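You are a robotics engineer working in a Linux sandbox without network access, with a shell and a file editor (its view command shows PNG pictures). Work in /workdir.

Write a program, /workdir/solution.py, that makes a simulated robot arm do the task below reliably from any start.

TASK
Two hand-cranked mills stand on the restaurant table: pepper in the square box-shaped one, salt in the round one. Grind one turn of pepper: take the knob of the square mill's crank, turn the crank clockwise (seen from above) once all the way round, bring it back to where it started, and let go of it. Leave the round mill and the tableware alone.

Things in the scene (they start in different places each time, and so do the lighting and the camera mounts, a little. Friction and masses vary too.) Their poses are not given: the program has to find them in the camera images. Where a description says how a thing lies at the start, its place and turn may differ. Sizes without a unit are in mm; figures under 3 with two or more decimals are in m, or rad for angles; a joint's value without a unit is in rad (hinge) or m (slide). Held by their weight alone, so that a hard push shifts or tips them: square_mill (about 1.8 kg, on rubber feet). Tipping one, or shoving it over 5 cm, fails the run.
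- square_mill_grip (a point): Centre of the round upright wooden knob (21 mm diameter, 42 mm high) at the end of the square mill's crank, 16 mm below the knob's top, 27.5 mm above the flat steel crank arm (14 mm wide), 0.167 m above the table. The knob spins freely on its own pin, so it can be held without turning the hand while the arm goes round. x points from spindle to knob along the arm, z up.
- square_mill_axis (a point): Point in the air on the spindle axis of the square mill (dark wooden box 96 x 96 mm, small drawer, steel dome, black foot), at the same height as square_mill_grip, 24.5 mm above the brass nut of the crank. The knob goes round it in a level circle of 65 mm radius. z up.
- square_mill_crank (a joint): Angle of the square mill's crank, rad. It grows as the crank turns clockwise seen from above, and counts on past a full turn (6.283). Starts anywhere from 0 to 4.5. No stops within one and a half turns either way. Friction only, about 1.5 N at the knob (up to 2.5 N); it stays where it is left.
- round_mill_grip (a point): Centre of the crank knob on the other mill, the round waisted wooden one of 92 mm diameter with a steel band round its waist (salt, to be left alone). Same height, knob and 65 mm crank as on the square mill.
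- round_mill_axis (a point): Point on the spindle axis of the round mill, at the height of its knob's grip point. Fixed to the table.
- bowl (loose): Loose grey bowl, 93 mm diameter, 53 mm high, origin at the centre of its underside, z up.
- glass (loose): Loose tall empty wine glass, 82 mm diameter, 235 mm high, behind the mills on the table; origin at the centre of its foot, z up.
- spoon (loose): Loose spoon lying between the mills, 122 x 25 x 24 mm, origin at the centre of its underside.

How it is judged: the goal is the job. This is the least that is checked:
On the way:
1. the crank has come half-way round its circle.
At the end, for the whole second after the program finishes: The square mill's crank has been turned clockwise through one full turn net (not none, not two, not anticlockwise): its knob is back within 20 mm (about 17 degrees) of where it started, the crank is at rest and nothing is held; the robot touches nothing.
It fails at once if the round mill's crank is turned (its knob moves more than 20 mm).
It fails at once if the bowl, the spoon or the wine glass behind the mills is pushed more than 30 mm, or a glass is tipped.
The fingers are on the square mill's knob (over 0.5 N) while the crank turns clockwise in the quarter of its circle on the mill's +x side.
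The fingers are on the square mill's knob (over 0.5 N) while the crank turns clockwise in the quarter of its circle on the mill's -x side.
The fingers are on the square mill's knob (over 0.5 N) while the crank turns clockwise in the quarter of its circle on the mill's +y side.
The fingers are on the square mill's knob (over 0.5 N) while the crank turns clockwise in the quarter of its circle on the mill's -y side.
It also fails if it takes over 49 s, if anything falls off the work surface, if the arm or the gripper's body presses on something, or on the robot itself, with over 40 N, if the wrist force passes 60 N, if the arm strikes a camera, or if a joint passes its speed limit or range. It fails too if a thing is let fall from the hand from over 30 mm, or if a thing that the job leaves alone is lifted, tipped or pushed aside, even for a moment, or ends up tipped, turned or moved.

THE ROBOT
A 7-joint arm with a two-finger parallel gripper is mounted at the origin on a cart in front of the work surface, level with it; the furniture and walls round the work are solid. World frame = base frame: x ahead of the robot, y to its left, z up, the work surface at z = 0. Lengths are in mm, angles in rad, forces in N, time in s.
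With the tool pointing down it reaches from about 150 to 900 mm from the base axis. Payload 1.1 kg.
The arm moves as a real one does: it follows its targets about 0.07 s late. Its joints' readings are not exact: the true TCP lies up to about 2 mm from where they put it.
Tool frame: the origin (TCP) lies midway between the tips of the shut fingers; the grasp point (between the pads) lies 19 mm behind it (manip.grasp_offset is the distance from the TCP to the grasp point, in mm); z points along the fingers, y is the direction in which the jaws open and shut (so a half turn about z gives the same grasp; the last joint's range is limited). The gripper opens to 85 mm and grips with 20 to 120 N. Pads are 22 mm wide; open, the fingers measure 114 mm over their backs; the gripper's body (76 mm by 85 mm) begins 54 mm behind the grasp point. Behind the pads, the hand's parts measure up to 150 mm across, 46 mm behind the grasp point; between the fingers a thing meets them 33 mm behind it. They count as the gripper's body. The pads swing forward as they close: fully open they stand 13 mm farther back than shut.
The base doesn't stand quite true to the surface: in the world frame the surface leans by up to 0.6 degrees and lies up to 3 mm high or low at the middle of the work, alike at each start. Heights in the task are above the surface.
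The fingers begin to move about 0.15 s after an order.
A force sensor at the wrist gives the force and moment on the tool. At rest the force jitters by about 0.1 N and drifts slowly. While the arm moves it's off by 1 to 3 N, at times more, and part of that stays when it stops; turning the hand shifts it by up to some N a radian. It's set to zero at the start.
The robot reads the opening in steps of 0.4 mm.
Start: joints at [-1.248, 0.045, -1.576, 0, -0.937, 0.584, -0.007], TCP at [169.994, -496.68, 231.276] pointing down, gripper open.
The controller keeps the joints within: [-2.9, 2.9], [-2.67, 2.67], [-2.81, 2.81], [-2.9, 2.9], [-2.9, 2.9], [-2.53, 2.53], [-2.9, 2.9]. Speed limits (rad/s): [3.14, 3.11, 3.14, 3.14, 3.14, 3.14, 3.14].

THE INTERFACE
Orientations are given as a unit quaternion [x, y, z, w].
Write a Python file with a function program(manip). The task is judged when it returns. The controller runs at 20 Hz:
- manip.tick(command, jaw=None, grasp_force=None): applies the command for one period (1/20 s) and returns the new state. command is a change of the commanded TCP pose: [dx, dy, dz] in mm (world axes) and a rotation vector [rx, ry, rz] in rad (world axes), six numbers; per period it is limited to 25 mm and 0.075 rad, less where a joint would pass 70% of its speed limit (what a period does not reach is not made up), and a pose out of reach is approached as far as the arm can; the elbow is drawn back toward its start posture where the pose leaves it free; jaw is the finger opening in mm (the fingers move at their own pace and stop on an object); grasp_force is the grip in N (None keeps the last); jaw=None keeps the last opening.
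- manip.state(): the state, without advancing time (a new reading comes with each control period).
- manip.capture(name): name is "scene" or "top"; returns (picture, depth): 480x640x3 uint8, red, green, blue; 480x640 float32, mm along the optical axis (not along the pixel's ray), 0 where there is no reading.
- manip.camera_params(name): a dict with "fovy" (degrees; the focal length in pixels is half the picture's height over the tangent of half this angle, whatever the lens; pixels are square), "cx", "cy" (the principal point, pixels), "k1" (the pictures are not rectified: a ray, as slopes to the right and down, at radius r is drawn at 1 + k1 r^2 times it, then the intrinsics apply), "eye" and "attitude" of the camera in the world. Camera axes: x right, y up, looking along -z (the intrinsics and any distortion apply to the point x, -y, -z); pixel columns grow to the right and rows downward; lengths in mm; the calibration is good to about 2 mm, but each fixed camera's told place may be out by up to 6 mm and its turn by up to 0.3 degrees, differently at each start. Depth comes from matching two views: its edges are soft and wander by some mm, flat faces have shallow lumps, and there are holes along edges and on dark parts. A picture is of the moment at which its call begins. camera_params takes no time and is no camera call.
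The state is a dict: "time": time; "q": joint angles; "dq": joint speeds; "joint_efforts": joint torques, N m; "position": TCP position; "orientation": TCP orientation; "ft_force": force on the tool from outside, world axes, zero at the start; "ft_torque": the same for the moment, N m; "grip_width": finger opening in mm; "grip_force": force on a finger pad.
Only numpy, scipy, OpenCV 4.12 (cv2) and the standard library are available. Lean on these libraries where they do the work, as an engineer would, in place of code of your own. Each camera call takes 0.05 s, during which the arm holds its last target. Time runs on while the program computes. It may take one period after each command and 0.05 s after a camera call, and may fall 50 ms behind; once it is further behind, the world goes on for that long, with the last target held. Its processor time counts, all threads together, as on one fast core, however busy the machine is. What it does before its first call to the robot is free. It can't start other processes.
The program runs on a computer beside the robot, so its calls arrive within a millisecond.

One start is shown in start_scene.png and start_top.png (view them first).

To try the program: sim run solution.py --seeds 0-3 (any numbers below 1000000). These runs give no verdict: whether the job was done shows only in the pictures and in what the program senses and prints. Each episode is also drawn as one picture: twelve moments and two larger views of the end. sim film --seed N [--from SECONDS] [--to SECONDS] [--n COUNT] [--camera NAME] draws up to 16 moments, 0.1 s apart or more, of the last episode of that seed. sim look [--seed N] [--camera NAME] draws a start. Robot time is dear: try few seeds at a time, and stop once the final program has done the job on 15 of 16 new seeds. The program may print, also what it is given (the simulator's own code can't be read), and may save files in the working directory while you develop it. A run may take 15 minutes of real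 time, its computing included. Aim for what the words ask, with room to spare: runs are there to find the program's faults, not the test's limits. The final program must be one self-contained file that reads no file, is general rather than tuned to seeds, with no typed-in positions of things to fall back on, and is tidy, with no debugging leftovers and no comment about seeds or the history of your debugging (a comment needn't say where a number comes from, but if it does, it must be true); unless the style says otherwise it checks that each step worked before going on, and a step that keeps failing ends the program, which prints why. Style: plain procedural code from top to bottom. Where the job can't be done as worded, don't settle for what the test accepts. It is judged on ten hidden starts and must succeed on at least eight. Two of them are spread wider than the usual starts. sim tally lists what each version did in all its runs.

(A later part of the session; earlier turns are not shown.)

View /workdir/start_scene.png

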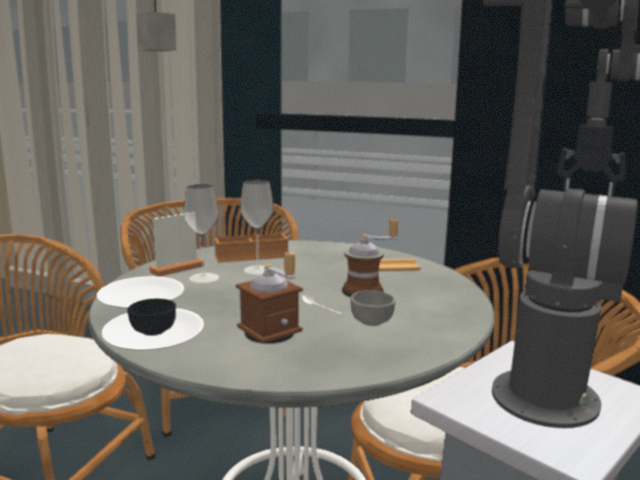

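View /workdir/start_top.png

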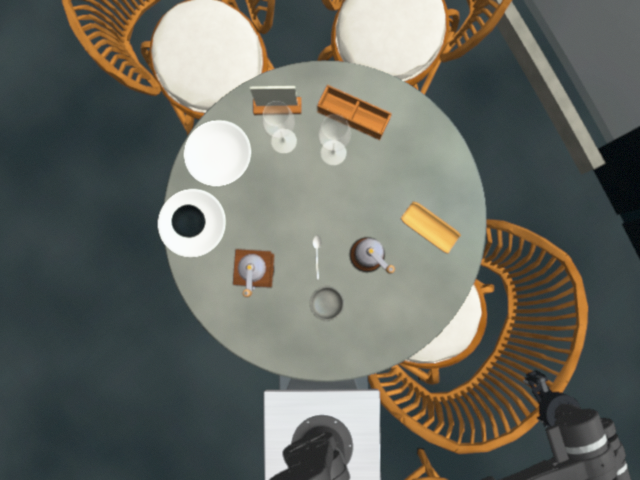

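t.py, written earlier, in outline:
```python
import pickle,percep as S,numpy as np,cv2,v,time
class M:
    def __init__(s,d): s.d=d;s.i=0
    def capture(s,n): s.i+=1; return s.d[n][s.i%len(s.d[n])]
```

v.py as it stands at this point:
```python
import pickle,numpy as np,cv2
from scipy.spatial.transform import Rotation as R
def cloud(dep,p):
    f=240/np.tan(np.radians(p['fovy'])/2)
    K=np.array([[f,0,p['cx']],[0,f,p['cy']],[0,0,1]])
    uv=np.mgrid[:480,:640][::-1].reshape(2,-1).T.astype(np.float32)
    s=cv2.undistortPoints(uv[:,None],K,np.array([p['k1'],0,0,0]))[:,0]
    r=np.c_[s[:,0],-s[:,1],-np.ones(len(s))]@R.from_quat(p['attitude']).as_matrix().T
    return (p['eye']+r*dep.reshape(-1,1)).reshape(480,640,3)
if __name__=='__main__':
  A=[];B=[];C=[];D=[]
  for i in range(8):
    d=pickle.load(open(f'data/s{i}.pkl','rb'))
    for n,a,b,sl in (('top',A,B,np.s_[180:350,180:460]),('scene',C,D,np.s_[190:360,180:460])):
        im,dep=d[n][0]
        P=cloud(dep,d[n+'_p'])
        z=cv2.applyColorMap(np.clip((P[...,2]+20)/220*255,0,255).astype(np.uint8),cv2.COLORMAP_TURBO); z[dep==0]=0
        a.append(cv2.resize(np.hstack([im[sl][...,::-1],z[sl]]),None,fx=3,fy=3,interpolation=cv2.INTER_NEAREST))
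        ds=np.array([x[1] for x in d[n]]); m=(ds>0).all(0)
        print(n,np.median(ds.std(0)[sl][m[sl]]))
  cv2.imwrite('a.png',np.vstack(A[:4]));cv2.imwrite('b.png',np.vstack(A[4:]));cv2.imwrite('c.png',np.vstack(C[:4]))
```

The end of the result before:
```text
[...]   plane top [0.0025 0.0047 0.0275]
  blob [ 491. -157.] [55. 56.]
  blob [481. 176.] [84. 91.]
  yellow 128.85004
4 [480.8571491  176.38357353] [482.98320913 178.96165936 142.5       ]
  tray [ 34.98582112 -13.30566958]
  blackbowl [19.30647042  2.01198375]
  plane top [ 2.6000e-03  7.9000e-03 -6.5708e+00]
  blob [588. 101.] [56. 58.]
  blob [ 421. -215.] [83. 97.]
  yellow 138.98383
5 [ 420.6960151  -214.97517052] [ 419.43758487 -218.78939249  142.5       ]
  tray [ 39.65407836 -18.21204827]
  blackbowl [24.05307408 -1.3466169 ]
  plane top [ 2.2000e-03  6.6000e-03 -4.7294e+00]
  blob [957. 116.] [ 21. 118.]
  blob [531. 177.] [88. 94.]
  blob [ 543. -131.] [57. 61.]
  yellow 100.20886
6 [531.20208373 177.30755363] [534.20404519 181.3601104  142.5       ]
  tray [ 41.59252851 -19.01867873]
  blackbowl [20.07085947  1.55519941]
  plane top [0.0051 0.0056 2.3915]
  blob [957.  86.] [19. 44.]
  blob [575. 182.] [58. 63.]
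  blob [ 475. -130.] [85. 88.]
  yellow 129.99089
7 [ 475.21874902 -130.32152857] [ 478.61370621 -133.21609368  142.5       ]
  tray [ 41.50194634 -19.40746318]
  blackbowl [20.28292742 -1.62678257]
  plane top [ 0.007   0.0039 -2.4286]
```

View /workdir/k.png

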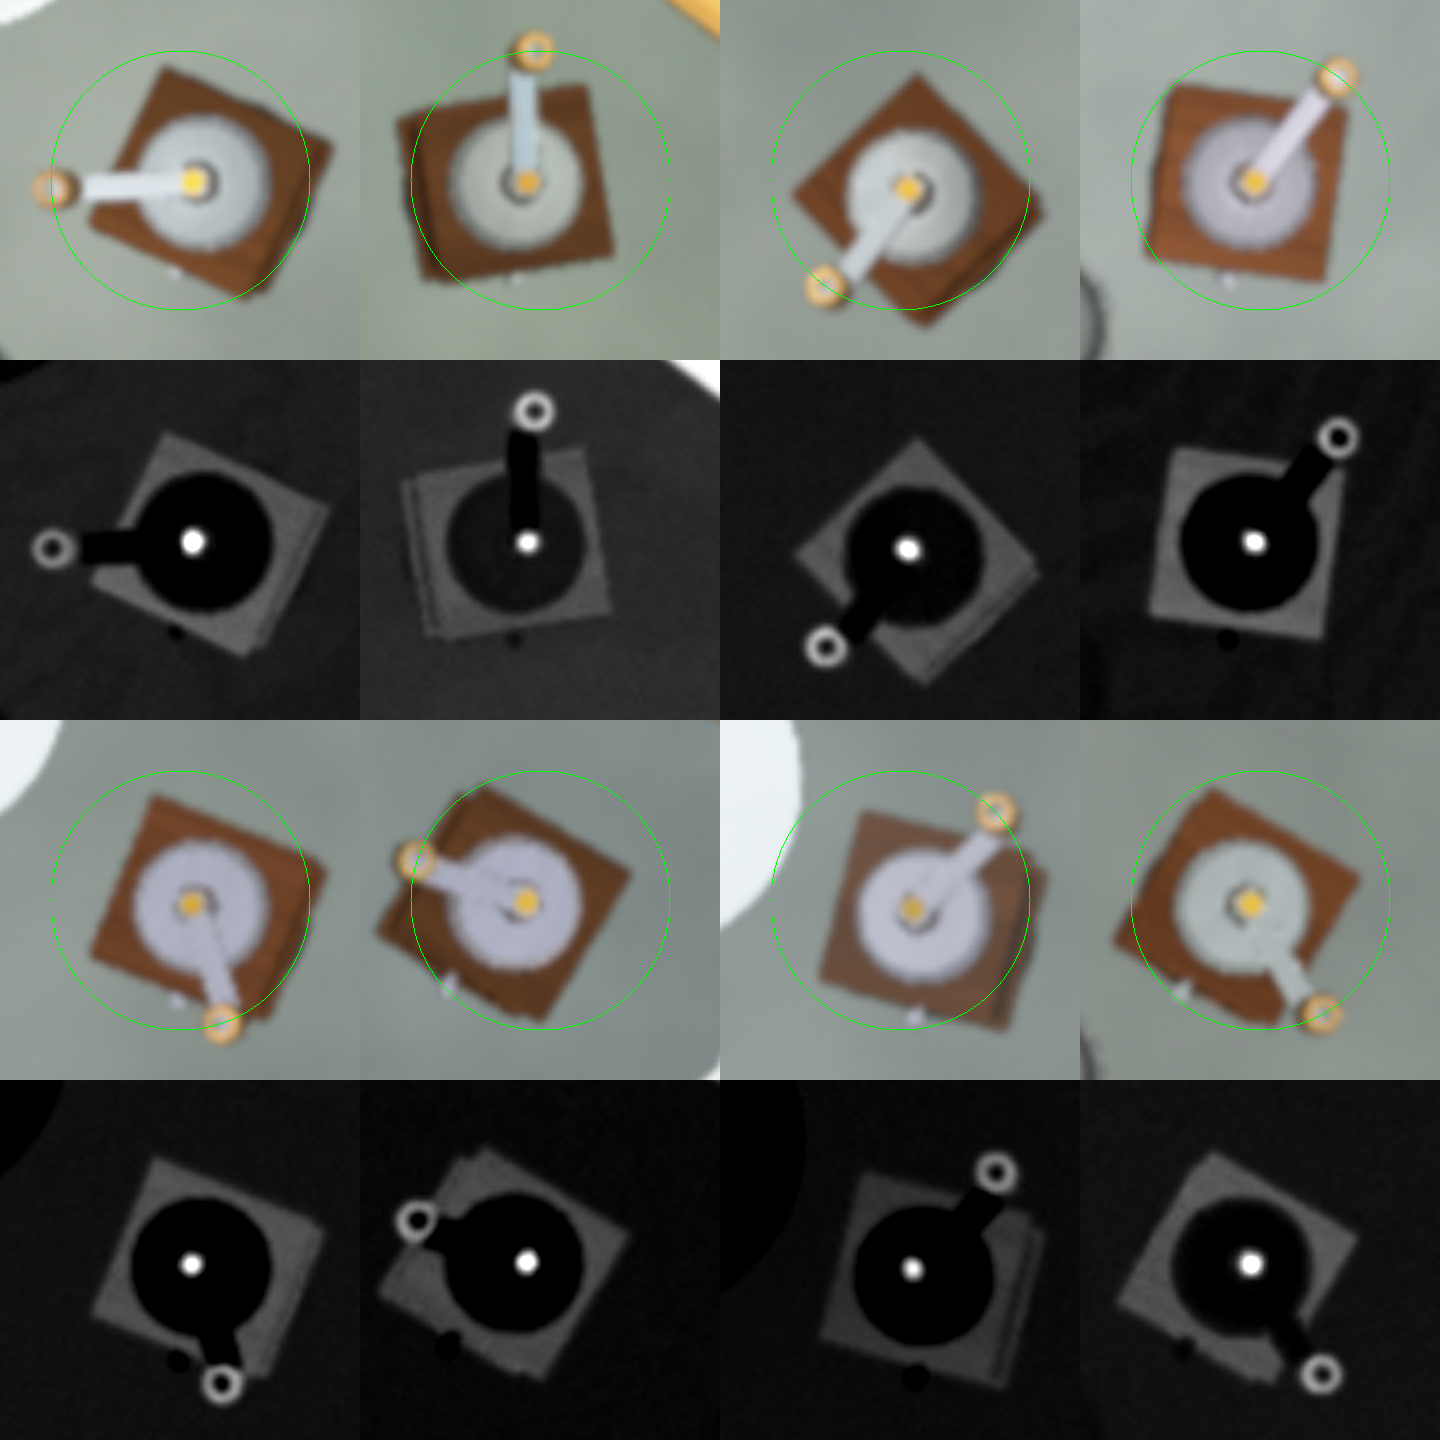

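```bash
cd /workdir; sed -i '/#DBG/d' percep.py; cat >> percep.py <<'E'


def find_crank_angle(picture, params, spindle):
    """Bearing of the knob from the spindle. Its top is a ring of pale wood round a steel pin."""
    step = 0.5
    offsets = np.mgrid[-85:85.1:step, -85:85.1:step].transpose(1, 2, 0)
    points = np.dstack([spindle[:2] + offsets, np.full(offsets.shape[:2], KNOB_TOP_Z)])
    colours = colours_at(picture, params, points)
    radii = np.hypot(*np.mgrid[-14:14.1:step, -14:14.1:step])
    ring = np.exp(-0.5 * ((radii - 7.5) / 2.2) ** 2)
    ring -= ring.mean()
    contrast = cv2.filter2D(colours[..., 1] - colours[..., 2], -1, ring / np.sum(ring ** 2))
    contrast[np.abs(np.linalg.norm(offsets, axis=2) - CRANK_RADIUS) > 5] = 0
    if contrast.max() < 12:
        raise StepFailed("no knob is to be seen on the square mill's crank")
    peak = offsets[ndimage.maximum_position(contrast)]
    near = np.linalg.norm(offsets - peak, axis=2) < 3
    weights = np.clip(contrast[near] - 0.8 * contrast.max(), 0, None)
    x, y = np.average(offsets[near], axis=0, weights=weights)
    print('  knob',np.hypot(x,y).round(2),contrast.max(),contrast[np.linalg.norm(offsets - peak, axis=2) > 25].max()) #DBG
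    return np.arctan2(y, x)
E
cat > t2.py <<'E'
from t import *
for i in range(8):
    d=pickle.load(open(f'data/s{i}.pkl','rb')); t=time.process_time()
    pic,cl,p=S.look(M(d)); n=S.find_nut(pic,p,S.find_box(cl)); print(i,n,np.degrees(S.find_crank_angle(pic,p,n)),time.process_time()-t)
E
python3 t2.py
cat percep.py > exp.py; cat >> exp.py <<'E'
import pickle
def program(manip):
    pic,cl,p=look(manip); c=find_nut(pic,p,find_box(cl)); a=find_crank_angle(pic,p,c)
    log=[]; s=manip.state(); T=s['position'].copy(); ph=['']
    def tick(d=np.zeros(3),r=np.zeros(3),**k):
        T[:]+=d; s=manip.tick(np.r_[d,r],**k); log.append(dict(s,ph=ph[0],T=T.copy())); return s
    def move(g,n,r=np.zeros(3),**k):
        d=g-T
        for w in np.diff((1-np.cos(np.linspace(0,np.pi,n+1)))/2): tick(d*w,r*w,**k)
    def wait(n,**k): return np.mean([tick(**k)['ft_force'] for _ in range(n)][n//2:],0)
    u=direction(a); k=c+65*u; k[2]=150
    y=u if u@direction(np.arctan2(k[1],k[0])-np.pi/2)>0 else -u
    R=Rotation.from_matrix(np.c_[np.cross(y,[0,0,-1]),y,[0,0,-1]])
    ph[0]='go'; move(T+[0,0,50],12); move(np.r_[k[:2],280],60,(R*Rotation.from_quat(s['orientation']).inv()).as_rotvec(),jaw=50,grasp_force=20)
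    move(np.r_[k[:2],210],16); wait(10)
    ph[0]='dry'; N=200; v=np.minimum(1,np.minimum(np.arange(1,N+1),np.arange(N,0,-1))/20); v*=2*np.pi/v.sum(); b=a
    for w in v: tick(65*(direction(b-w)-direction(b))); b-=w
    wait(10); ph[0]='down'; move(k,25); f0=wait(12)
    ph[0]='close'; s=manip.state(); j=50
    for i in range(110):
        f=(s['ft_force']-f0)@u
        if abs(f)<1.5: j-=0.5
        s=tick(u*np.clip(f*0.06,-.4,.4)*(abs(f)>.4),jaw=max(j,10))
    ph[0]='stiff'; k=T.copy()
    for d in (.7,-.7,0): move(k+u*d,4); wait(8)
    ph[0]='turn'; c=T-65*u; b=a; s=manip.state()
    for w in v:
        r=s['position']-c; r[2]=0; r/=np.linalg.norm(r)
        c+=r*np.clip(0.03*((s['ft_force']-f0)@r),-.3,.3); b-=w
        s=tick(c+65*direction(b)-T)
    wait(10); ph[0]='open'; wait(15,jaw=50); move(T+[0,0,80],20)
    pickle.dump((log,a,c,f0),open('data/exp.pkl','wb'))
E
sim run exp.py --seeds 0
cat > e.py <<'E'
import pickle,numpy as np
np.set_printoptions(precision=2,suppress=True,linewidth=200)
log,a,c,f0=pickle.load(open('data/exp.pkl','rb'))
for i,s in enumerate(log):
    if i%{'go':12,'dry':8,'down':4,'close':2,'stiff':1,'turn':5,'open':4}[s['ph']]:continue
    r=s['position']-c;r[2]=0;r/=np.linalg.norm(r);f=s['ft_force']-f0
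    print(s['ph'],'%.2f'%s['time'],s['T'],s['position']-s['T'],f,'fr %.1f ft %.1f'%(f@r,np.cross(r,f)[2]),(s['ft_torque']*1e3).round(),'%.1f %.1f'%(s['grip_width'],s['grip_force']))
print(log[400]['q'])
E
python3 e.py
```

```text
  knob 63.74 31.42359 8.28248
0 [440.62085568 206.88705276 142.5       ] 93.80005414118882 0.277953374
  knob 64.44 48.318245 5.803606
1 [ 448.94497654 -196.9610797   142.5       ] 2.6200228920770026 0.24651947900000004
  knob 65.02 49.549244 8.867046
2 [550.7421798 120.3379753 142.5      ] 145.19498087740246 0.22100490000000006
  knob 64.39 44.421543 7.0760374
3 [442.76722262 -99.95756526 142.5       ] -37.268537282547335 0.20474211600000003
  knob 65.21 42.143497 9.545915
4 [482.98320913 178.96165936 142.5       ] -161.45258815739777 0.20088869600000026
  knob 65.0 39.913002 10.832194
5 [ 419.43758487 -218.78939249  142.5       ] 71.9929040690531 0.196395871
  knob 64.97 40.45177 9.205078
6 [534.20404519 181.3601104  142.5       ] -47.72249778627121 0.20807656900000016
  knob 64.69 43.81617 9.849572
7 [ 478.61370621 -133.21609368  142.5       ] -151.74345199948485 0.19445395099999985
seed 0: ran (38.43 s, 0.13 s of it while the program computed)
  peaks (forces smoothed over 0.04 s; joint_speed as a share of its limit): {'wrist_N': 47.68, 'joint_speed': 0.42}
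  printed:
      knob 63.74 31.475592 8.294688
seed 0 drawn, picture: /workdir/pics/film_9_0.png
1 run
go 0.38 [ 170.   -496.58  231.79] [ 0.02 -0.05 -0.8 ] [ 1.77  0.91 -0.26] fr -1.5 ft 1.3 [ 2.  9. -5.] 85.4 0.0
go 0.98 [ 170.18 -496.05  280.94] [ 0.15 -1.54  1.46] [ 1.92  0.84 -0.  ] fr -1.5 ft 1.5 [-3. -2.  2.] 85.4 0.0
go 1.58 [ 199.67 -410.96  280.83] [ -5.26 -14.45   0.88] [1.43 1.71 0.28] fr -2.1 ft 0.7 [-25.  28.   0.] 50.0 0.0
go 2.18 [ 268.69 -211.84  280.59] [ -8.81 -23.28   1.16] [-0.57  1.2  -1.03] fr -0.9 ft -1.0 [-11.  33.  -1.] 50.0 0.0
go 2.78 [350.88  25.26 280.3 ] [-12.78 -22.87  -0.18] [ 2.62  0.97 -2.57] fr -2.0 ft 2.0 [-0. 56.  9.] 50.0 0.0
go 3.38 [414.84 209.77 280.08] [ -8.84 -14.91   0.09] [-0.2   0.22 -1.12] fr 0.2 ft -0.2 [ 1. 55. 13.] 50.0 0.0
go 3.98 [436.32 271.75 279.33] [-0.67 -0.24  0.88] [-0.26  0.43  0.11] fr 0.4 ft 0.3 [-8. 64. 21.] 50.0 0.0
go 4.58 [436.32 271.75 215.9 ] [-0.65 -0.2   5.07] [ 0.27 -0.07 -0.83] fr -0.0 ft -0.3 [-36.  69.  11.] 50.0 0.0
go 5.18 [436.32 271.75 210.  ] [-0.3  -0.24 -0.35] [ 0.02  0.19 -0.38] fr 0.2 ft 0.0 [-30.  77.  18.] 50.0 0.0
dry 5.58 [439.48 271.88 210.  ] [-2.15  0.19 -0.46] [-0.41  0.04 -0.  ] fr -0.0 ft 0.4 [-28.  86.  25.] 50.0 0.0
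dry 5.98 [449.82 271.23 210.  ] [-1.87  0.32  0.22] [0.13 0.34 0.22] fr 0.4 ft -0.0 [-23.  83.  20.] 50.0 0.0
dry 6.38 [466.08 266.7  210.  ] [-2.35  0.88  0.28] [-0.1  -0.04 -0.13] fr -0.1 ft 0.1 [-25.  72.  25.] 50.0 0.0
dry 6.78 [481.5  257.43 210.  ] [-2.05  1.48  0.33] [-0.49 -0.09 -0.34] fr -0.4 ft 0.3 [-27.  83.  15.] 50.0 0.0
dry 7.18 [493.79 244.28 210.  ] [-1.54  1.98  0.34] [-0.34  0.65  0.23] fr 0.1 ft 0.7 [-27.  68.  20.] 50.0 0.0
dry 7.58 [502.   228.27 210.  ] [-0.79  2.37  0.34] [ 0.59  0.27 -0.55] fr 0.6 ft 0.0 [-37.  61.  13.] 50.0 0.0
dry 7.98 [505.51 210.63 210.  ] [1.18 3.02 0.22] [-0.65 -0.11 -0.2 ] fr -0.7 ft 0.0 [-24.  81.  23.] 50.0 0.0
dry 8.38 [504.05 192.69 210.  ] [0.71 2.48 0.44] [-0.4  -0.02  0.27] fr -0.4 ft -0.0 [-26.  79.  16.] 50.0 0.0
dry 8.78 [497.73 175.85 210.  ] [1.24 2.17 0.37] [ 1.06  0.28 -0.24] fr 0.9 ft 0.6 [-33.  61.  17.] 50.0 0.0
dry 9.18 [487.03 161.38 210.  ] [1.82 1.74 0.36] [ 0.1  -0.11  0.01] fr 0.1 ft -0.0 [-32.  65.   9.] 50.0 0.0
dry 9.58 [472.78 150.4  210.  ] [2.28 1.17 0.36] [ 0.26  0.09 -0.08] fr 0.1 ft 0.2 [-24.  77.  24.] 50.0 0.0
dry 9.98 [456.06 143.75 210.  ] [2.56 0.49 0.36] [-0.7   0.56 -0.59] fr -0.8 ft -0.3 [-35.  68.  12.] 50.0 0.0
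dry 10.38 [438.16 141.94 210.  ] [ 2.98 -1.27  0.36] [-0.08  0.06 -0.45] fr -0.1 ft -0.1 [-29.  73.  16.] 50.0 0.0
dry 10.78 [420.44 145.1  210.  ] [ 2.55 -0.99  0.36] [-0.72 -0.58 -0.01] fr 0.6 ft -0.7 [-26.  78.  12.] 50.0 0.0
dry 11.18 [404.28 153.   210.  ] [ 2.22 -1.58  0.35] [-0.42  0.31 -0.83] fr -0.1 ft -0.5 [-40.  77.  12.] 50.0 0.0
dry 11.58 [390.89 165.03 210.  ] [ 1.75 -2.12  0.35] [-0.15  0.19 -0.4 ] fr -0.0 ft -0.2 [-36.  68.  16.] 50.0 0.0
dry 11.98 [381.32 180.26 210.  ] [ 1.14 -2.51  0.34] [ 0.35 -0.21 -0.08] fr -0.2 ft 0.3 [-32.  69.  16.] 50.0 0.0
dry 12.38 [376.3  197.54 210.  ] [-1.66 -3.78 -0.14] [-0.47  0.36 -0.38] fr 0.4 ft -0.4 [-46.  91.  22.] 50.0 0.0
dry 12.78 [376.2  215.53 210.  ] [-0.38 -2.79  0.16] [-0.5   0.28  0.02] fr 0.6 ft -0.1 [-26.  68.  18.] 50.0 0.0
dry 13.18 [381.04 232.86 210.  ] [-0.99 -2.55  0.3 ] [-0.15  0.34  0.13] fr 0.3 ft -0.2 [-32.  81.  19.] 50.0 0.0
dry 13.58 [390.44 248.2  210.  ] [-1.62 -2.18  0.32] [-0.03 -0.05 -0.19] fr -0.0 ft 0.1 [-43.  66.  15.] 50.0 0.0
dry 13.98 [403.69 260.38 210.  ] [-2.13 -1.66  0.33] [-0.63  0.09  0.95] fr 0.3 ft 0.5 [-31.  81.  20.] 50.0 0.0
dry 14.38 [419.45 268.34 210.  ] [-2.87  0.11  0.32] [ 0.02 -0.48 -0.08] fr -0.5 ft 0.1 [-28.  71.  24.] 50.0 0.0
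dry 14.78 [431.27 271.21 210.  ] [-1.43 -0.12  0.33] [-0.04  0.22  0.25] fr 0.2 ft 0.0 [-25.  68.  30.] 50.0 0.0
dry 15.18 [436.21 271.74 210.  ] [-0.26 -0.15  0.35] [-0.3   0.28 -0.04] fr 0.2 ft 0.3 [-31.  82.  13.] 50.0 0.0
dry 15.58 [436.32 271.75 210.  ] [ 0.02 -0.13  0.35] [-0.15 -0.04 -0.08] fr -0.1 ft 0.1 [-37.  69.  27.] 50.0 0.0
down 15.78 [436.32 271.75 209.76] [ 0.02 -0.13  0.58] [-0.03 -0.04 -0.05] fr -0.0 ft 0.0 [-30.  77.  18.] 50.0 0.0
down 15.98 [436.32 271.75 204.27] [0.86 0.38 5.24] [-0.03  0.24  0.37] fr 0.2 ft 0.1 [-29.  85.  24.] 50.0 0.0
down 16.18 [436.32 271.75 192.77] [0.72 0.3  5.68] [-0.03 -0.33  0.37] fr -0.3 ft -0.0 [-42.  67.  16.] 50.0 0.0
down 16.38 [436.32 271.75 178.12] [ 0.06 -0.1   4.98] [-0.69 -0.5  -0.19] fr -0.6 ft 0.6 [-34.  69.  16.] 50.0 0.0
down 16.58 [436.32 271.75 163.93] [-0.1  -0.2   4.14] [-0.38  0.08 -0.42] fr 0.0 ft 0.4 [-28.  71.  22.] 50.0 0.0
down 16.78 [436.32 271.75 153.71] [-0.14 -0.22  2.55] [-0.21  0.16 -0.17] fr 0.1 ft 0.2 [-39.  76.  14.] 50.0 0.0
down 16.98 [436.32 271.75 150.  ] [-0.12 -0.21  0.49] [ 0.24 -0.01 -0.05] fr 0.0 ft -0.2 [-33.  74.  16.] 50.0 0.0
down 17.18 [436.32 271.75 150.  ] [-0.03 -0.16  0.19] [-0.03 -0.03  0.15] fr -0.0 ft 0.0 [-27.  67.  21.] 50.0 0.0
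down 17.38 [436.32 271.75 150.  ] [-0.04 -0.16  0.19] [ 0.14 -0.04  0.14] fr -0.0 ft -0.1 [-28.  75.  14.] 50.0 0.0
down 17.58 [436.32 271.75 150.  ] [-0.04 -0.16  0.19] [-0.1   0.01  0.12] fr -0.0 ft 0.1 [-34.  78.  13.] 50.0 0.0
close 17.68 [436.32 271.75 150.  ] [-0.03 -0.16  0.19] [-0.18  0.07  0.07] fr 0.0 ft 0.2 [-41.  72.  16.] 50.0 0.0
close 17.78 [436.32 271.75 150.  ] [-0.04 -0.16  0.19] [-0.01 -0.05  0.03] fr -0.1 ft 0.0 [-37.  69.  19.] 49.6 0.0
close 17.88 [436.32 271.75 150.  ] [-0.04 -0.16  0.19] [-0.11  0.02  0.01] fr 0.0 ft 0.1 [-34.  79.  25.] 48.5 0.0
close 17.98 [436.32 271.75 150.  ] [-0.04 -0.16  0.19] [-0.07  0.07 -0.04] fr 0.1 ft 0.1 [-29.  63.  13.] 47.4 0.0
close 18.08 [436.32 271.75 150.  ] [-0.04 -0.16  0.18] [ 0.1   0.01 -0.14] fr 0.0 ft -0.1 [-27.  69.  14.] 46.6 0.0
close 18.18 [436.32 271.75 150.  ] [-0.04 -0.16  0.19] [ 0.11 -0.05 -0.04] fr -0.0 ft -0.1 [-31.  69.  18.] 45.5 0.0
close 18.28 [436.32 271.75 150.  ] [-0.04 -0.16  0.19] [ 0.18  0.05 -0.08] fr 0.1 ft -0.2 [-36.  67.  30.] 44.4 0.0
close 18.38 [436.32 271.75 150.  ] [-0.04 -0.16  0.18] [0.19 0.27 0.04] fr 0.3 ft -0.2 [-38.  71.   9.] 43.6 0.0
close 18.48 [436.32 271.75 150.  ] [-0.03 -0.16  0.19] [-0.03 -0.1  -0.04] fr -0.1 ft 0.0 [-38.  71.  21.] 42.5 0.0
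close 18.58 [436.32 271.75 150.  ] [-0.03 -0.16  0.19] [ 0.05 -0.11  0.1 ] fr -0.1 ft -0.1 [-41.  71.  23.] 41.4 0.0
close 18.68 [436.32 271.75 150.  ] [-0.04 -0.16  0.19] [-0.06  0.04  0.11] fr 0.0 ft 0.1 [-26.  69.  12.] 40.6 0.0
close 18.78 [436.32 271.75 150.  ] [ 0.02 -0.12  0.19] [0.03 0.16 0.23] fr 0.2 ft -0.0 [-33.  66.  18.] 39.5 0.0
close 18.88 [436.32 271.75 150.  ] [ 0.07 -0.09  0.2 ] [0.17 0.01 0.14] fr 0.0 ft -0.2 [-36.  72.  14.] 38.4 0.0
close 18.98 [436.32 271.75 150.  ] [ 0.08 -0.09  0.2 ] [ 0.13 -0.05 -0.05] fr -0.0 ft -0.1 [-35.  70.  22.] 37.6 0.0
close 19.08 [436.32 271.75 150.  ] [ 0.07 -0.09  0.2 ] [-0.01  0.    0.03] fr 0.0 ft 0.0 [-29.  69.   9.] 36.5 0.0
close 19.18 [436.32 271.75 150.  ] [ 0.07 -0.09  0.2 ] [-0.02 -0.16  0.19] fr -0.2 ft 0.0 [-37.  70.  12.] 35.3 0.0
close 19.28 [436.32 271.75 150.  ] [ 0.07 -0.09  0.2 ] [-0.11 -0.    0.09] fr -0.0 ft 0.1 [-37.  63.  23.] 34.6 0.0
close 19.38 [436.32 271.75 150.  ] [ 0.07 -0.09  0.2 ] [-0.04  0.17  0.13] fr 0.2 ft 0.1 [-34.  79.  20.] 33.5 0.0
close 19.48 [436.32 271.75 150.  ] [ 0.07 -0.09  0.2 ] [-0.01  0.1  -0.27] fr 0.1 ft 0.0 [-40.  74.  13.] 32.3 0.0
close 19.58 [436.32 271.75 150.  ] [ 0.07 -0.09  0.2 ] [ 0.15  0.04 -0.03] fr 0.1 ft -0.1 [-21.  67.  22.] 31.6 0.0
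close 19.68 [436.32 271.75 150.  ] [ 0.07 -0.09  0.2 ] [0.06 0.07 0.01] fr 0.1 ft -0.0 [-32.  71.  17.] 30.5 0.0
close 19.78 [436.32 271.75 150.  ] [ 0.07 -0.09  0.2 ] [0.31 0.15 0.1 ] fr 0.2 ft -0.3 [-32.  70.   8.] 29.3 0.0
close 19.88 [436.32 271.75 150.  ] [ 0.07 -0.09  0.2 ] [0.05 0.1  0.11] fr 0.1 ft -0.0 [-40.  65.  12.] 28.6 0.0
close 19.98 [436.32 271.75 150.  ] [ 0.07 -0.09  0.2 ] [-0.07 -0.06 -0.01] fr -0.1 ft 0.1 [-29.  65.  20.] 27.4 0.0
close 20.08 [436.32 271.75 150.  ] [ 0.07 -0.09  0.2 ] [-0.07  0.06  0.05] fr 0.0 ft 0.1 [-34.  70.  21.] 26.7 0.0
close 20.18 [436.32 271.75 150.  ] [ 0.07 -0.09  0.2 ] [ 0.14  0.09 -0.  ] fr 0.1 ft -0.1 [-32.  68.  20.] 25.6 0.0
close 20.28 [436.32 271.75 150.  ] [ 0.07 -0.09  0.2 ] [-0.06 -0.06  0.11] fr -0.1 ft 0.1 [-34.  73.  18.] 24.4 0.0
close 20.38 [436.32 271.75 150.  ] [ 0.07 -0.09  0.2 ] [0.13 0.1  0.07] fr 0.1 ft -0.1 [-27.  77.  16.] 23.7 0.0
close 20.48 [436.32 271.75 150.  ] [ 0.07 -0.09  0.2 ] [0.12 0.06 0.01] fr 0.1 ft -0.1 [-29.  63.  13.] 22.6 0.0
close 20.58 [436.32 271.75 150.  ] [ 0.08 -0.07  0.21] [0.02 0.8  0.35] fr 0.8 ft 0.1 [77. 92. 15.] 21.4 0.3
close 20.68 [436.31 271.9  150.  ] [ 0.16 -0.03  0.24] [-0.53  1.38  1.18] fr 1.3 ft 0.7 [264. 221.   4.] 20.7 7.7
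close 20.78 [436.3 272.1 150. ] [ 0.19 -0.21  0.26] [-0.85  1.67  2.05] fr 1.6 ft 1.0 [320. 243.   3.] 20.3 19.5
close 20.88 [436.28 272.3  150.  ] [ 0.2  -0.42  0.26] [-0.79  1.63  2.17] fr 1.5 ft 1.0 [304. 248.   8.] 20.3 19.5
close 20.98 [436.27 272.5  150.  ] [ 0.21 -0.62  0.26] [-0.8   1.53  2.21] fr 1.4 ft 1.0 [298. 251.  13.] 20.3 19.5
close 21.08 [436.26 272.7  150.  ] [ 0.22 -0.82  0.26] [-0.76  1.51  2.02] fr 1.4 ft 0.9 [277. 246.   9.] 20.3 19.5
close 21.18 [436.24 272.9  150.  ] [ 0.2  -0.97  0.25] [-0.34  0.96  1.88] fr 0.9 ft 0.4 [126. 151.  12.] 20.3 19.5
close 21.28 [436.24 272.93 150.  ] [ 0.1  -0.87  0.24] [ 0.9  -1.    1.08] fr -0.9 ft -1.0 [-279.  -77.   23.] 20.3 19.5
close 21.38 [436.25 272.76 150.  ] [ 0.06 -0.65  0.24] [ 1.2  -1.72  0.69] fr -1.6 ft -1.4 [-378. -145.   20.] 20.3 19.5
close 21.48 [436.27 272.54 150.  ] [ 0.04 -0.41  0.24] [ 1.34 -1.82  0.77] fr -1.7 ft -1.5 [-385. -157.   18.] 20.3 19.5
close 21.58 [436.28 272.32 150.  ] [ 0.02 -0.19  0.24] [ 1.26 -1.83  0.6 ] fr -1.7 ft -1.4 [-389. -147.   24.] 20.3 19.5
close 21.68 [436.3  272.08 150.  ] [0.01 0.04 0.23] [ 1.38 -1.79  0.57] fr -1.6 ft -1.6 [-394. -157.   21.] 20.3 19.5
close 21.78 [436.31 271.86 150.  ] [-0.01  0.26  0.23] [ 1.51 -1.71  0.8 ] fr -1.5 ft -1.7 [-373. -163.   31.] 20.3 19.5
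close 21.88 [436.33 271.65 150.  ] [-0.02  0.47  0.24] [ 1.32 -1.74  1.01] fr -1.6 ft -1.5 [-375. -161.   24.] 20.3 19.5
close 21.98 [436.34 271.44 150.  ] [-0.03  0.69  0.24] [ 1.27 -1.66  0.86] fr -1.5 ft -1.4 [-375. -148.   28.] 20.3 19.5
close 22.08 [436.35 271.23 150.  ] [-0.05  0.9   0.24] [ 1.32 -1.68  0.96] fr -1.5 ft -1.5 [-363. -151.   27.] 20.3 19.5
close 22.18 [436.37 271.02 150.  ] [-0.06  1.11  0.24] [ 1.29 -1.56  0.68] fr -1.4 ft -1.5 [-367. -158.   35.] 20.3 19.5
close 22.28 [436.38 270.82 150.  ] [-0.03  1.24  0.24] [ 0.91 -0.88  1.03] fr -0.8 ft -1.0 [-216.  -67.   33.] 20.3 19.6
close 22.38 [436.38 270.81 150.  ] [0.08 1.11 0.26] [-0.51  1.56  2.02] fr 1.5 ft 0.7 [257. 202.  17.] 20.3 19.7
close 22.48 [436.37 271.04 150.  ] [0.13 0.84 0.26] [-0.91  2.12  2.38] fr 2.0 ft 1.1 [372. 267.   4.] 20.3 19.7
close 22.58 [436.35 271.31 150.  ] [0.14 0.56 0.26] [-0.86  2.34  2.26] fr 2.2 ft 1.1 [391. 270.  15.] 20.3 19.7
close 22.68 [436.33 271.59 150.  ] [0.16 0.28 0.26] [-0.78  2.32  2.22] fr 2.2 ft 1.0 [379. 261.   4.] 20.3 19.7
close 22.78 [436.31 271.89 150.  ] [ 0.18 -0.02  0.26] [-0.87  2.2   2.14] fr 2.1 ft 1.1 [381. 262.  -4.] 20.3 19.7
close 22.88 [436.29 272.17 150.  ] [ 0.2  -0.3   0.26] [-0.88  2.34  2.24] fr 2.2 ft 1.1 [366. 265.   9.] 20.3 19.7
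close 22.98 [436.27 272.47 150.  ] [ 0.22 -0.59  0.26] [-0.97  2.16  2.24] fr 2.0 ft 1.2 [348. 263.   5.] 20.3 19.7
close 23.08 [436.25 272.73 150.  ] [ 0.23 -0.86  0.26] [-1.01  2.12  2.26] fr 2.0 ft 1.2 [335. 266.  -2.] 20.3 19.7
stiff 23.13 [436.25 272.83 150.  ] [ 0.24 -0.96  0.26] [-0.81  2.    2.39] fr 1.9 ft 1.0 [334. 273.   5.] 20.3 19.7
stiff 23.18 [436.23 273.08 150.  ] [ 0.26 -1.21  0.26] [-1.15  2.02  2.28] fr 1.9 ft 1.4 [335. 265.  12.] 20.3 19.7
stiff 23.23 [436.21 273.33 150.  ] [ 0.21 -1.44  0.26] [-0.2   1.59  2.17] fr 1.6 ft 0.4 [256. 119.  13.] 20.3 19.7
stiff 23.28 [436.21 273.43 150.  ] [ 0.12 -1.43  0.25] [ 0.92 -0.32  1.29] fr -0.2 ft -1.0 [ -92. -108.   25.] 20.3 19.6
stiff 23.33 [436.21 273.43 150.  ] [ 0.03 -1.35  0.24] [ 1.73 -1.17  0.7 ] fr -1.0 ft -1.9 [-304. -231.   30.] 20.3 19.6
stiff 23.38 [436.21 273.43 150.  ] [-0.1  -1.32  0.24] [ 1.76 -1.75  0.45] fr -1.5 ft -1.9 [-368. -237.   28.] 20.3 19.6
stiff 23.43 [436.21 273.43 150.  ] [-0.18 -1.25  0.24] [ 1.79 -2.19 -0.07] fr -2.0 ft -2.0 [-477. -249.   36.] 20.3 19.6
stiff 23.48 [436.21 273.43 150.  ] [-0.17 -1.21  0.22] [ 1.67 -2.3   0.15] fr -2.1 ft -1.9 [-484. -212.   28.] 20.3 19.6
stiff 23.53 [436.21 273.43 150.  ] [-0.17 -1.12  0.2 ] [ 1.36 -2.35  0.01] fr -2.2 ft -1.6 [-538. -183.   32.] 20.3 19.6
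stiff 23.58 [436.21 273.43 150.  ] [-0.19 -1.03  0.18] [ 1.62 -2.82  0.01] fr -2.6 ft -1.9 [-597. -179.   36.] 20.3 19.6
stiff 23.63 [436.21 273.43 150.  ] [-0.2  -0.95  0.16] [ 1.37 -3.24  0.08] fr -3.1 ft -1.7 [-644. -156.   39.] 20.3 19.6
stiff 23.68 [436.21 273.43 150.  ] [-0.21 -0.89  0.15] [ 0.95 -3.31  0.26] fr -3.2 ft -1.3 [-671. -162.   38.] 20.3 19.6
stiff 23.73 [436.22 273.22 150.  ] [-0.23 -0.65  0.15] [ 1.07 -3.49 -0.02] fr -3.4 ft -1.4 [-682. -157.   38.] 20.3 19.6
stiff 23.78 [436.25 272.73 150.  ] [-0.26 -0.15  0.15] [ 1.29 -3.43  0.11] fr -3.3 ft -1.6 [-681. -156.   44.] 20.3 19.6
stiff 23.83 [436.29 272.24 150.  ] [-0.3   0.34  0.15] [ 1.16 -3.57  0.04] fr -3.4 ft -1.5 [-690. -156.   46.] 20.3 19.6
stiff 23.88 [436.3  272.03 150.  ] [-0.31  0.54  0.15] [ 1.19 -3.4  -0.11] fr -3.3 ft -1.5 [-683. -154.   35.] 20.3 19.6
stiff 23.93 [436.3  272.03 150.  ] [-0.31  0.54  0.15] [ 1.29 -3.43 -0.17] fr -3.3 ft -1.6 [-671. -156.   36.] 20.3 19.6
stiff 23.98 [436.3  272.03 150.  ] [-0.31  0.55  0.15] [ 1.1  -3.47  0.05] fr -3.3 ft -1.4 [-675. -160.   30.] 20.3 19.6
stiff 24.03 [436.3  272.03 150.  ] [-0.31  0.55  0.15] [ 1.08 -3.6  -0.14] fr -3.5 ft -1.5 [-676. -149.   43.] 20.3 19.6
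stiff 24.08 [436.3  272.03 150.  ] [-0.31  0.54  0.15] [ 1.25 -3.51 -0.03] fr -3.4 ft -1.6 [-677. -145.   37.] 20.3 19.6
stiff 24.13 [436.3  272.03 150.  ] [-0.31  0.54  0.15] [ 1.37 -3.32 -0.15] fr -3.2 ft -1.7 [-678. -165.   36.] 20.3 19.5
stiff 24.18 [436.3  272.03 150.  ] [-0.34  0.5   0.14] [ 1.27 -3.09  0.18] fr -2.9 ft -1.6 [-614. -192.   34.] 20.3 19.6
stiff 24.23 [436.3  272.03 150.  ] [-0.28  0.42  0.15] [ 1.36 -2.95  0.55] fr -2.8 ft -1.7 [-578. -163.   40.] 20.3 19.6
stiff 24.28 [436.3  272.03 150.  ] [-0.22  0.31  0.16] [ 1.18 -2.53  1.01] fr -2.4 ft -1.4 [-513. -103.   44.] 20.3 19.7
stiff 24.33 [436.29 272.13 150.  ] [-0.14  0.11  0.16] [ 0.73 -2.68  1.52] fr -2.6 ft -1.0 [-467.  -42.   36.] 20.3 19.7
stiff 24.38 [436.28 272.38 150.  ] [-0.1  -0.17  0.16] [ 0.51 -2.5   1.54] fr -2.4 ft -0.8 [-426.  -13.   26.] 20.3 19.7
stiff 24.43 [436.26 272.63 150.  ] [-0.09 -0.42  0.16] [ 0.76 -2.41  1.63] fr -2.3 ft -1.0 [-425.   -3.   19.] 20.3 19.7
stiff 24.48 [436.25 272.73 150.  ] [-0.08 -0.52  0.16] [ 0.67 -2.25  1.34] fr -2.2 ft -0.9 [-429.  -14.   30.] 20.3 19.7
stiff 24.53 [436.25 272.73 150.  ] [-0.08 -0.52  0.16] [ 0.57 -2.44  1.68] fr -2.4 ft -0.8 [-426.  -14.   36.] 20.3 19.7
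stiff 24.58 [436.25 272.73 150.  ] [-0.08 -0.52  0.17] [ 0.7  -2.4   1.63] fr -2.3 ft -0.9 [-433.  -10.   30.] 20.3 19.7
stiff 24.63 [436.25 272.73 150.  ] [-0.08 -0.52  0.16] [ 0.5  -2.31  1.47] fr -2.2 ft -0.7 [-423.  -10.   32.] 20.3 19.7
stiff 24.68 [436.25 272.73 150.  ] [-0.08 -0.52  0.16] [ 0.54 -2.23  1.67] fr -2.2 ft -0.8 [-422.   -9.   25.] 20.3 19.7
stiff 24.73 [436.25 272.73 150.  ] [-0.08 -0.52  0.16] [ 0.38 -2.43  1.72] fr -2.4 ft -0.6 [-434.  -19.   33.] 20.3 19.7
stiff 24.78 [436.25 272.73 150.  ] [-0.08 -0.52  0.17] [ 0.34 -2.34  1.6 ] fr -2.3 ft -0.6 [-435.  -13.   33.] 20.3 19.7
stiff 24.83 [436.25 272.73 150.  ] [-0.08 -0.52  0.16] [ 0.43 -2.22  1.69] fr -2.2 ft -0.7 [-423.  -13.   33.] 20.3 19.7
stiff 24.88 [436.25 272.73 150.  ] [-0.08 -0.52  0.16] [ 0.63 -2.29  1.78] fr -2.2 ft -0.9 [-431.  -12.   30.] 20.3 19.7
turn 25.13 [437.97 272.5  150.  ] [-1.62 -0.47  0.17] [-1.54 -0.63  2.56] fr -0.8 ft 1.5 [-105.  357.   21.] 20.3 19.9
turn 25.38 [442.48 272.43 150.  ] [-2.63 -0.36  0.41] [-2.07 -0.16 -2.47] fr -0.5 ft 2.0 [-51. 350.  10.] 20.3 19.7
turn 25.63 [449.78 271.67 150.  ] [-2.36  0.16  0.38] [-2.06 -1.34 -1.15] fr -1.8 ft 1.7 [-221.  395.   24.] 20.3 19.8
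turn 25.88 [459.65 269.28 150.  ] [-2.61  0.83  0.41] [-2.09 -0.58 -0.54] fr -1.3 ft 1.7 [-145.  439.   29.] 20.3 19.8
turn 26.13 [470.03 264.88 150.  ] [-2.22  1.41  0.43] [-1.65 -0.25 -0.73] fr -1.0 ft 1.3 [-15. 418.  17.] 20.3 19.8
turn 26.38 [479.54 258.82 150.  ] [-1.89  1.86  0.46] [-1.77 -0.24 -0.45] fr -1.3 ft 1.2 [136. 366.  15.] 20.3 19.8
turn 26.63 [487.9  251.25 150.  ] [-1.55  2.2   0.46] [-1.49  2.11 -0.5 ] fr 0.4 ft 2.6 [259. 274.  10.] 20.3 19.9
turn 26.88 [494.85 242.39 150.  ] [-1.18  2.46  0.45] [-1.22  2.13 -0.7 ] fr 0.3 ft 2.4 [334. 189.   7.] 20.3 19.9
turn 27.13 [500.24 232.5  150.  ] [-0.85  2.6   0.42] [ 0.16  2.07 -0.68] fr 1.1 ft 1.8 [365.  77.   9.] 20.3 19.9
turn 27.38 [503.78 221.8  150.  ] [-0.22  2.86  0.33] [-3.46  1.01 -3.31] fr -2.9 ft 2.1 [185. 651.  11.] 20.3 19.7
turn 27.63 [504.96 210.56 150.  ] [0.62 3.08 0.15] [-2.42  1.99  0.86] fr -2.0 ft 2.4 [315. 458.   4.] 20.3 20.0
turn 27.88 [504.44 199.28 150.  ] [1.08 2.95 0.24] [ 0.39  1.73 -2.51] fr 0.5 ft 1.7 [340.  -5.  13.] 20.3 19.8
turn 28.13 [502.3  188.23 150.  ] [1.13 2.68 0.26] [ 1.69  2.22 -3.53] fr 1.5 ft 2.4 [ 290. -230.   10.] 20.3 19.7
turn 28.38 [498.27 177.71 150.  ] [1.17 2.4  0.23] [ 2.18  1.34 -3.97] fr 1.8 ft 1.8 [ 214. -273.    6.] 20.3 19.7
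turn 28.63 [492.52 168.02 150.  ] [1.6  1.87 0.33] [ 2.1   0.7  -4.31] fr 1.7 ft 1.5 [  89. -340.   13.] 20.3 19.7
turn 28.88 [485.23 159.44 150.  ] [2.08 1.55 0.46] [ 1.49 -0.74 -3.63] fr 1.7 ft 0.2 [ -72. -412.   18.] 20.3 19.7
turn 29.13 [476.64 152.18 150.  ] [2.58 1.18 0.61] [ 3.75 -1.16 -2.31] fr 3.6 ft 1.6 [-289. -538.   29.] 20.3 19.7
turn 29.38 [467.03 146.33 150.  ] [3.2  0.75 0.88] [ 4.01 -2.96 -0.09] fr 4.8 ft 1.2 [-622. -726.   33.] 20.3 19.9
turn 29.63 [456.62 142.1  150.  ] [ 4.03 -0.08  1.31] [ 4.72 -4.17  0.93] fr 6.0 ft 2.0 [-1011.  -885.    41.] 20.3 20.1
turn 29.88 [445.68 139.53 150.  ] [ 4.93 -1.44  1.87] [ 5.74 -6.49  4.11] fr 8.1 ft 3.1 [-1487.  -980.    46.] 20.3 20.5
turn 30.13 [434.49 138.6  150.  ] [ 5.06 -4.24  2.05] [ 4.14 -9.21  7.24] fr 9.8 ft 2.5 [-2058.  -826.    61.] 20.3 20.9
turn 30.38 [423.3  139.31 150.  ] [ 4.38 -6.32  2.32] [  3.62 -12.63  10.01] fr 12.6 ft 3.7 [-2832.  -498.    81.] 20.3 21.6
turn 30.63 [412.41 141.98 150.  ] [ 1.97 -7.55  1.04] [ -0.74 -10.61   6.  ] fr 10.5 ft 1.5 [-2054.    37.    82.] 20.3 20.7
turn 30.88 [402.34 146.89 150.  ] [ 1.8  -7.64  0.58] [-0.08 -6.7   2.85] fr 6.2 ft 2.5 [-1345.    72.    61.] 20.3 20.2
turn 31.13 [393.33 153.56 150.  ] [ 1.11 -8.08  0.52] [-0.36 -7.58  3.88] fr 6.6 ft 3.8 [-1408.   170.    58.] 20.3 20.3
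turn 31.38 [385.63 161.7  150.  ] [ 0.28 -8.68  0.55] [-1.63 -7.8   4.94] fr 6.8 ft 4.2 [-1558.   369.    62.] 20.3 20.4
turn 31.63 [379.27 170.9  150.  ] [-0.84 -9.44  0.72] [ -4.19 -10.34  11.05] fr 9.5 ft 5.9 [-2157.   884.    82.] 20.3 20.9
turn 31.88 [374.26 180.87 150.  ] [ -2.95 -10.79   1.29] [-10.04 -15.67  21.58] fr 15.9 ft 9.7 [-3182.  2009.   105.] 20.3 22.0
turn 32.13 [371.03 191.51 150.  ] [ -7.87 -13.23   1.25] [-17.51 -17.73  32.98] fr 21.9 ft 12.0 [-3496.  3436.   120.] 20.3 23.0
turn 32.38 [369.69 202.49 150.  ] [-11.71 -14.84   1.79] [-23.52 -17.13  39.29] fr 25.7 ft 13.6 [-3374.  4691.    83.] 20.3 23.5
turn 32.63 [370.27 213.5  150.  ] [-14.43 -13.55   1.51] [-23.74 -11.04  35.42] fr 23.4 ft 11.8 [-2053.  4704.    53.] 20.3 23.3
turn 32.88 [372.74 224.23 150.  ] [-14.68 -10.92   2.09] [-22.57  -4.59  34.8 ] fr 21.0 ft 9.4 [-817. 4738.   -2.] 20.3 22.6
turn 33.13 [377.04 234.39 150.  ] [-11.92  -8.23   2.07] [-19.02   0.78  26.61] fr 17.7 ft 7.1 [  80. 3693.  -39.] 19.9 18.2
turn 33.38 [383.04 243.69 150.  ] [-9.6  -6.08  1.93] [-13.98   3.27  19.94] fr 13.2 ft 5.6 [ 593. 2598.  -69.] 18.0 17.3
turn 33.63 [391.25 251.24 150.  ] [-4.59 -4.   -0.13] [ 0.77  0.28 -0.16] fr -0.3 ft -0.8 [-28.  70.  18.] 16.5 0.0
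turn 33.88 [401.06 256.78 150.  ] [-2.83 -1.71  0.11] [ 0.37 -0.59  0.27] fr -0.7 ft -0.1 [-32.  79.  13.] 16.5 0.0
turn 34.13 [410.6  260.25 150.  ] [-2.86  0.38  0.19] [-0.29 -0.17 -0.03] fr -0.1 ft 0.3 [-16.  76.  17.] 16.5 0.0
turn 34.38 [417.75 261.84 150.  ] [-1.78  0.12  0.29] [-0.28 -0.19  0.21] fr -0.1 ft 0.3 [-33.  71.  19.] 16.5 0.0
turn 34.63 [422.23 262.43 150.  ] [-0.86 -0.1   0.33] [-0.17  0.37 -0.04] fr 0.4 ft 0.1 [-19.  74.  20.] 16.5 0.0
turn 34.88 [423.91 262.61 150.  ] [-0.08 -0.24  0.34] [-0.05  0.45  0.05] fr 0.4 ft 0.0 [-29.  69.  20.] 16.5 0.0
turn 35.13 [423.91 262.61 150.  ] [ 0.08 -0.21  0.34] [ 0.18  0.24 -0.23] fr 0.2 ft -0.2 [-30.  66.   3.] 16.5 0.0
turn 35.38 [423.91 262.61 150.  ] [ 0.08 -0.21  0.35] [0.07 0.11 0.04] fr 0.1 ft -0.1 [-22.  64.  10.] 16.5 0.0
open 35.58 [423.91 262.61 150.  ] [ 0.08 -0.21  0.35] [0.09 0.08 0.1 ] fr 0.1 ft -0.1 [-37.  79.  22.] 22.6 0.0
open 35.78 [423.91 262.61 150.  ] [ 0.08 -0.21  0.35] [ 0.02 -0.03 -0.04] fr -0.0 ft -0.0 [-30.  71.  12.] 49.6 0.0
open 35.98 [423.91 262.61 150.  ] [ 0.08 -0.21  0.35] [-0.01  0.14 -0.06] fr 0.1 ft -0.0 [-34.  78.  13.] 50.0 0.0
open 36.18 [423.91 262.61 150.49] [ 0.12 -0.19 -0.1 ] [-0.23 -0.02 -0.27] fr -0.0 ft 0.2 [-32.  81.  21.] 50.0 0.0
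open 36.38 [423.91 262.61 161.72] [ 0.2  -0.13 -6.98] [-0.55  0.06 -1.32] fr 0.1 ft 0.5 [-31.  72.  19.] 50.0 0.0
open 36.58 [423.91 262.61 183.74] [ 0.17 -0.16 -8.26] [ 0.22  0.65 -0.16] fr 0.6 ft -0.3 [-20.  66.  14.] 50.0 0.0
open 36.78 [423.91 262.61 208.16] [ 0.46  0.02 -6.29] [-0.24  0.86 -0.03] fr 0.9 ft 0.2 [-31.  69.  14.] 50.0 0.0
open 36.98 [423.91 262.61 225.64] [ 0.46  0.01 -3.08] [0.77 0.37 0.52] fr 0.3 ft -0.8 [-22.  74.  12.] 50.0 0.0
[ 0.55  0.07 -1.72 -0.   -0.88  0.47  0.48]
```

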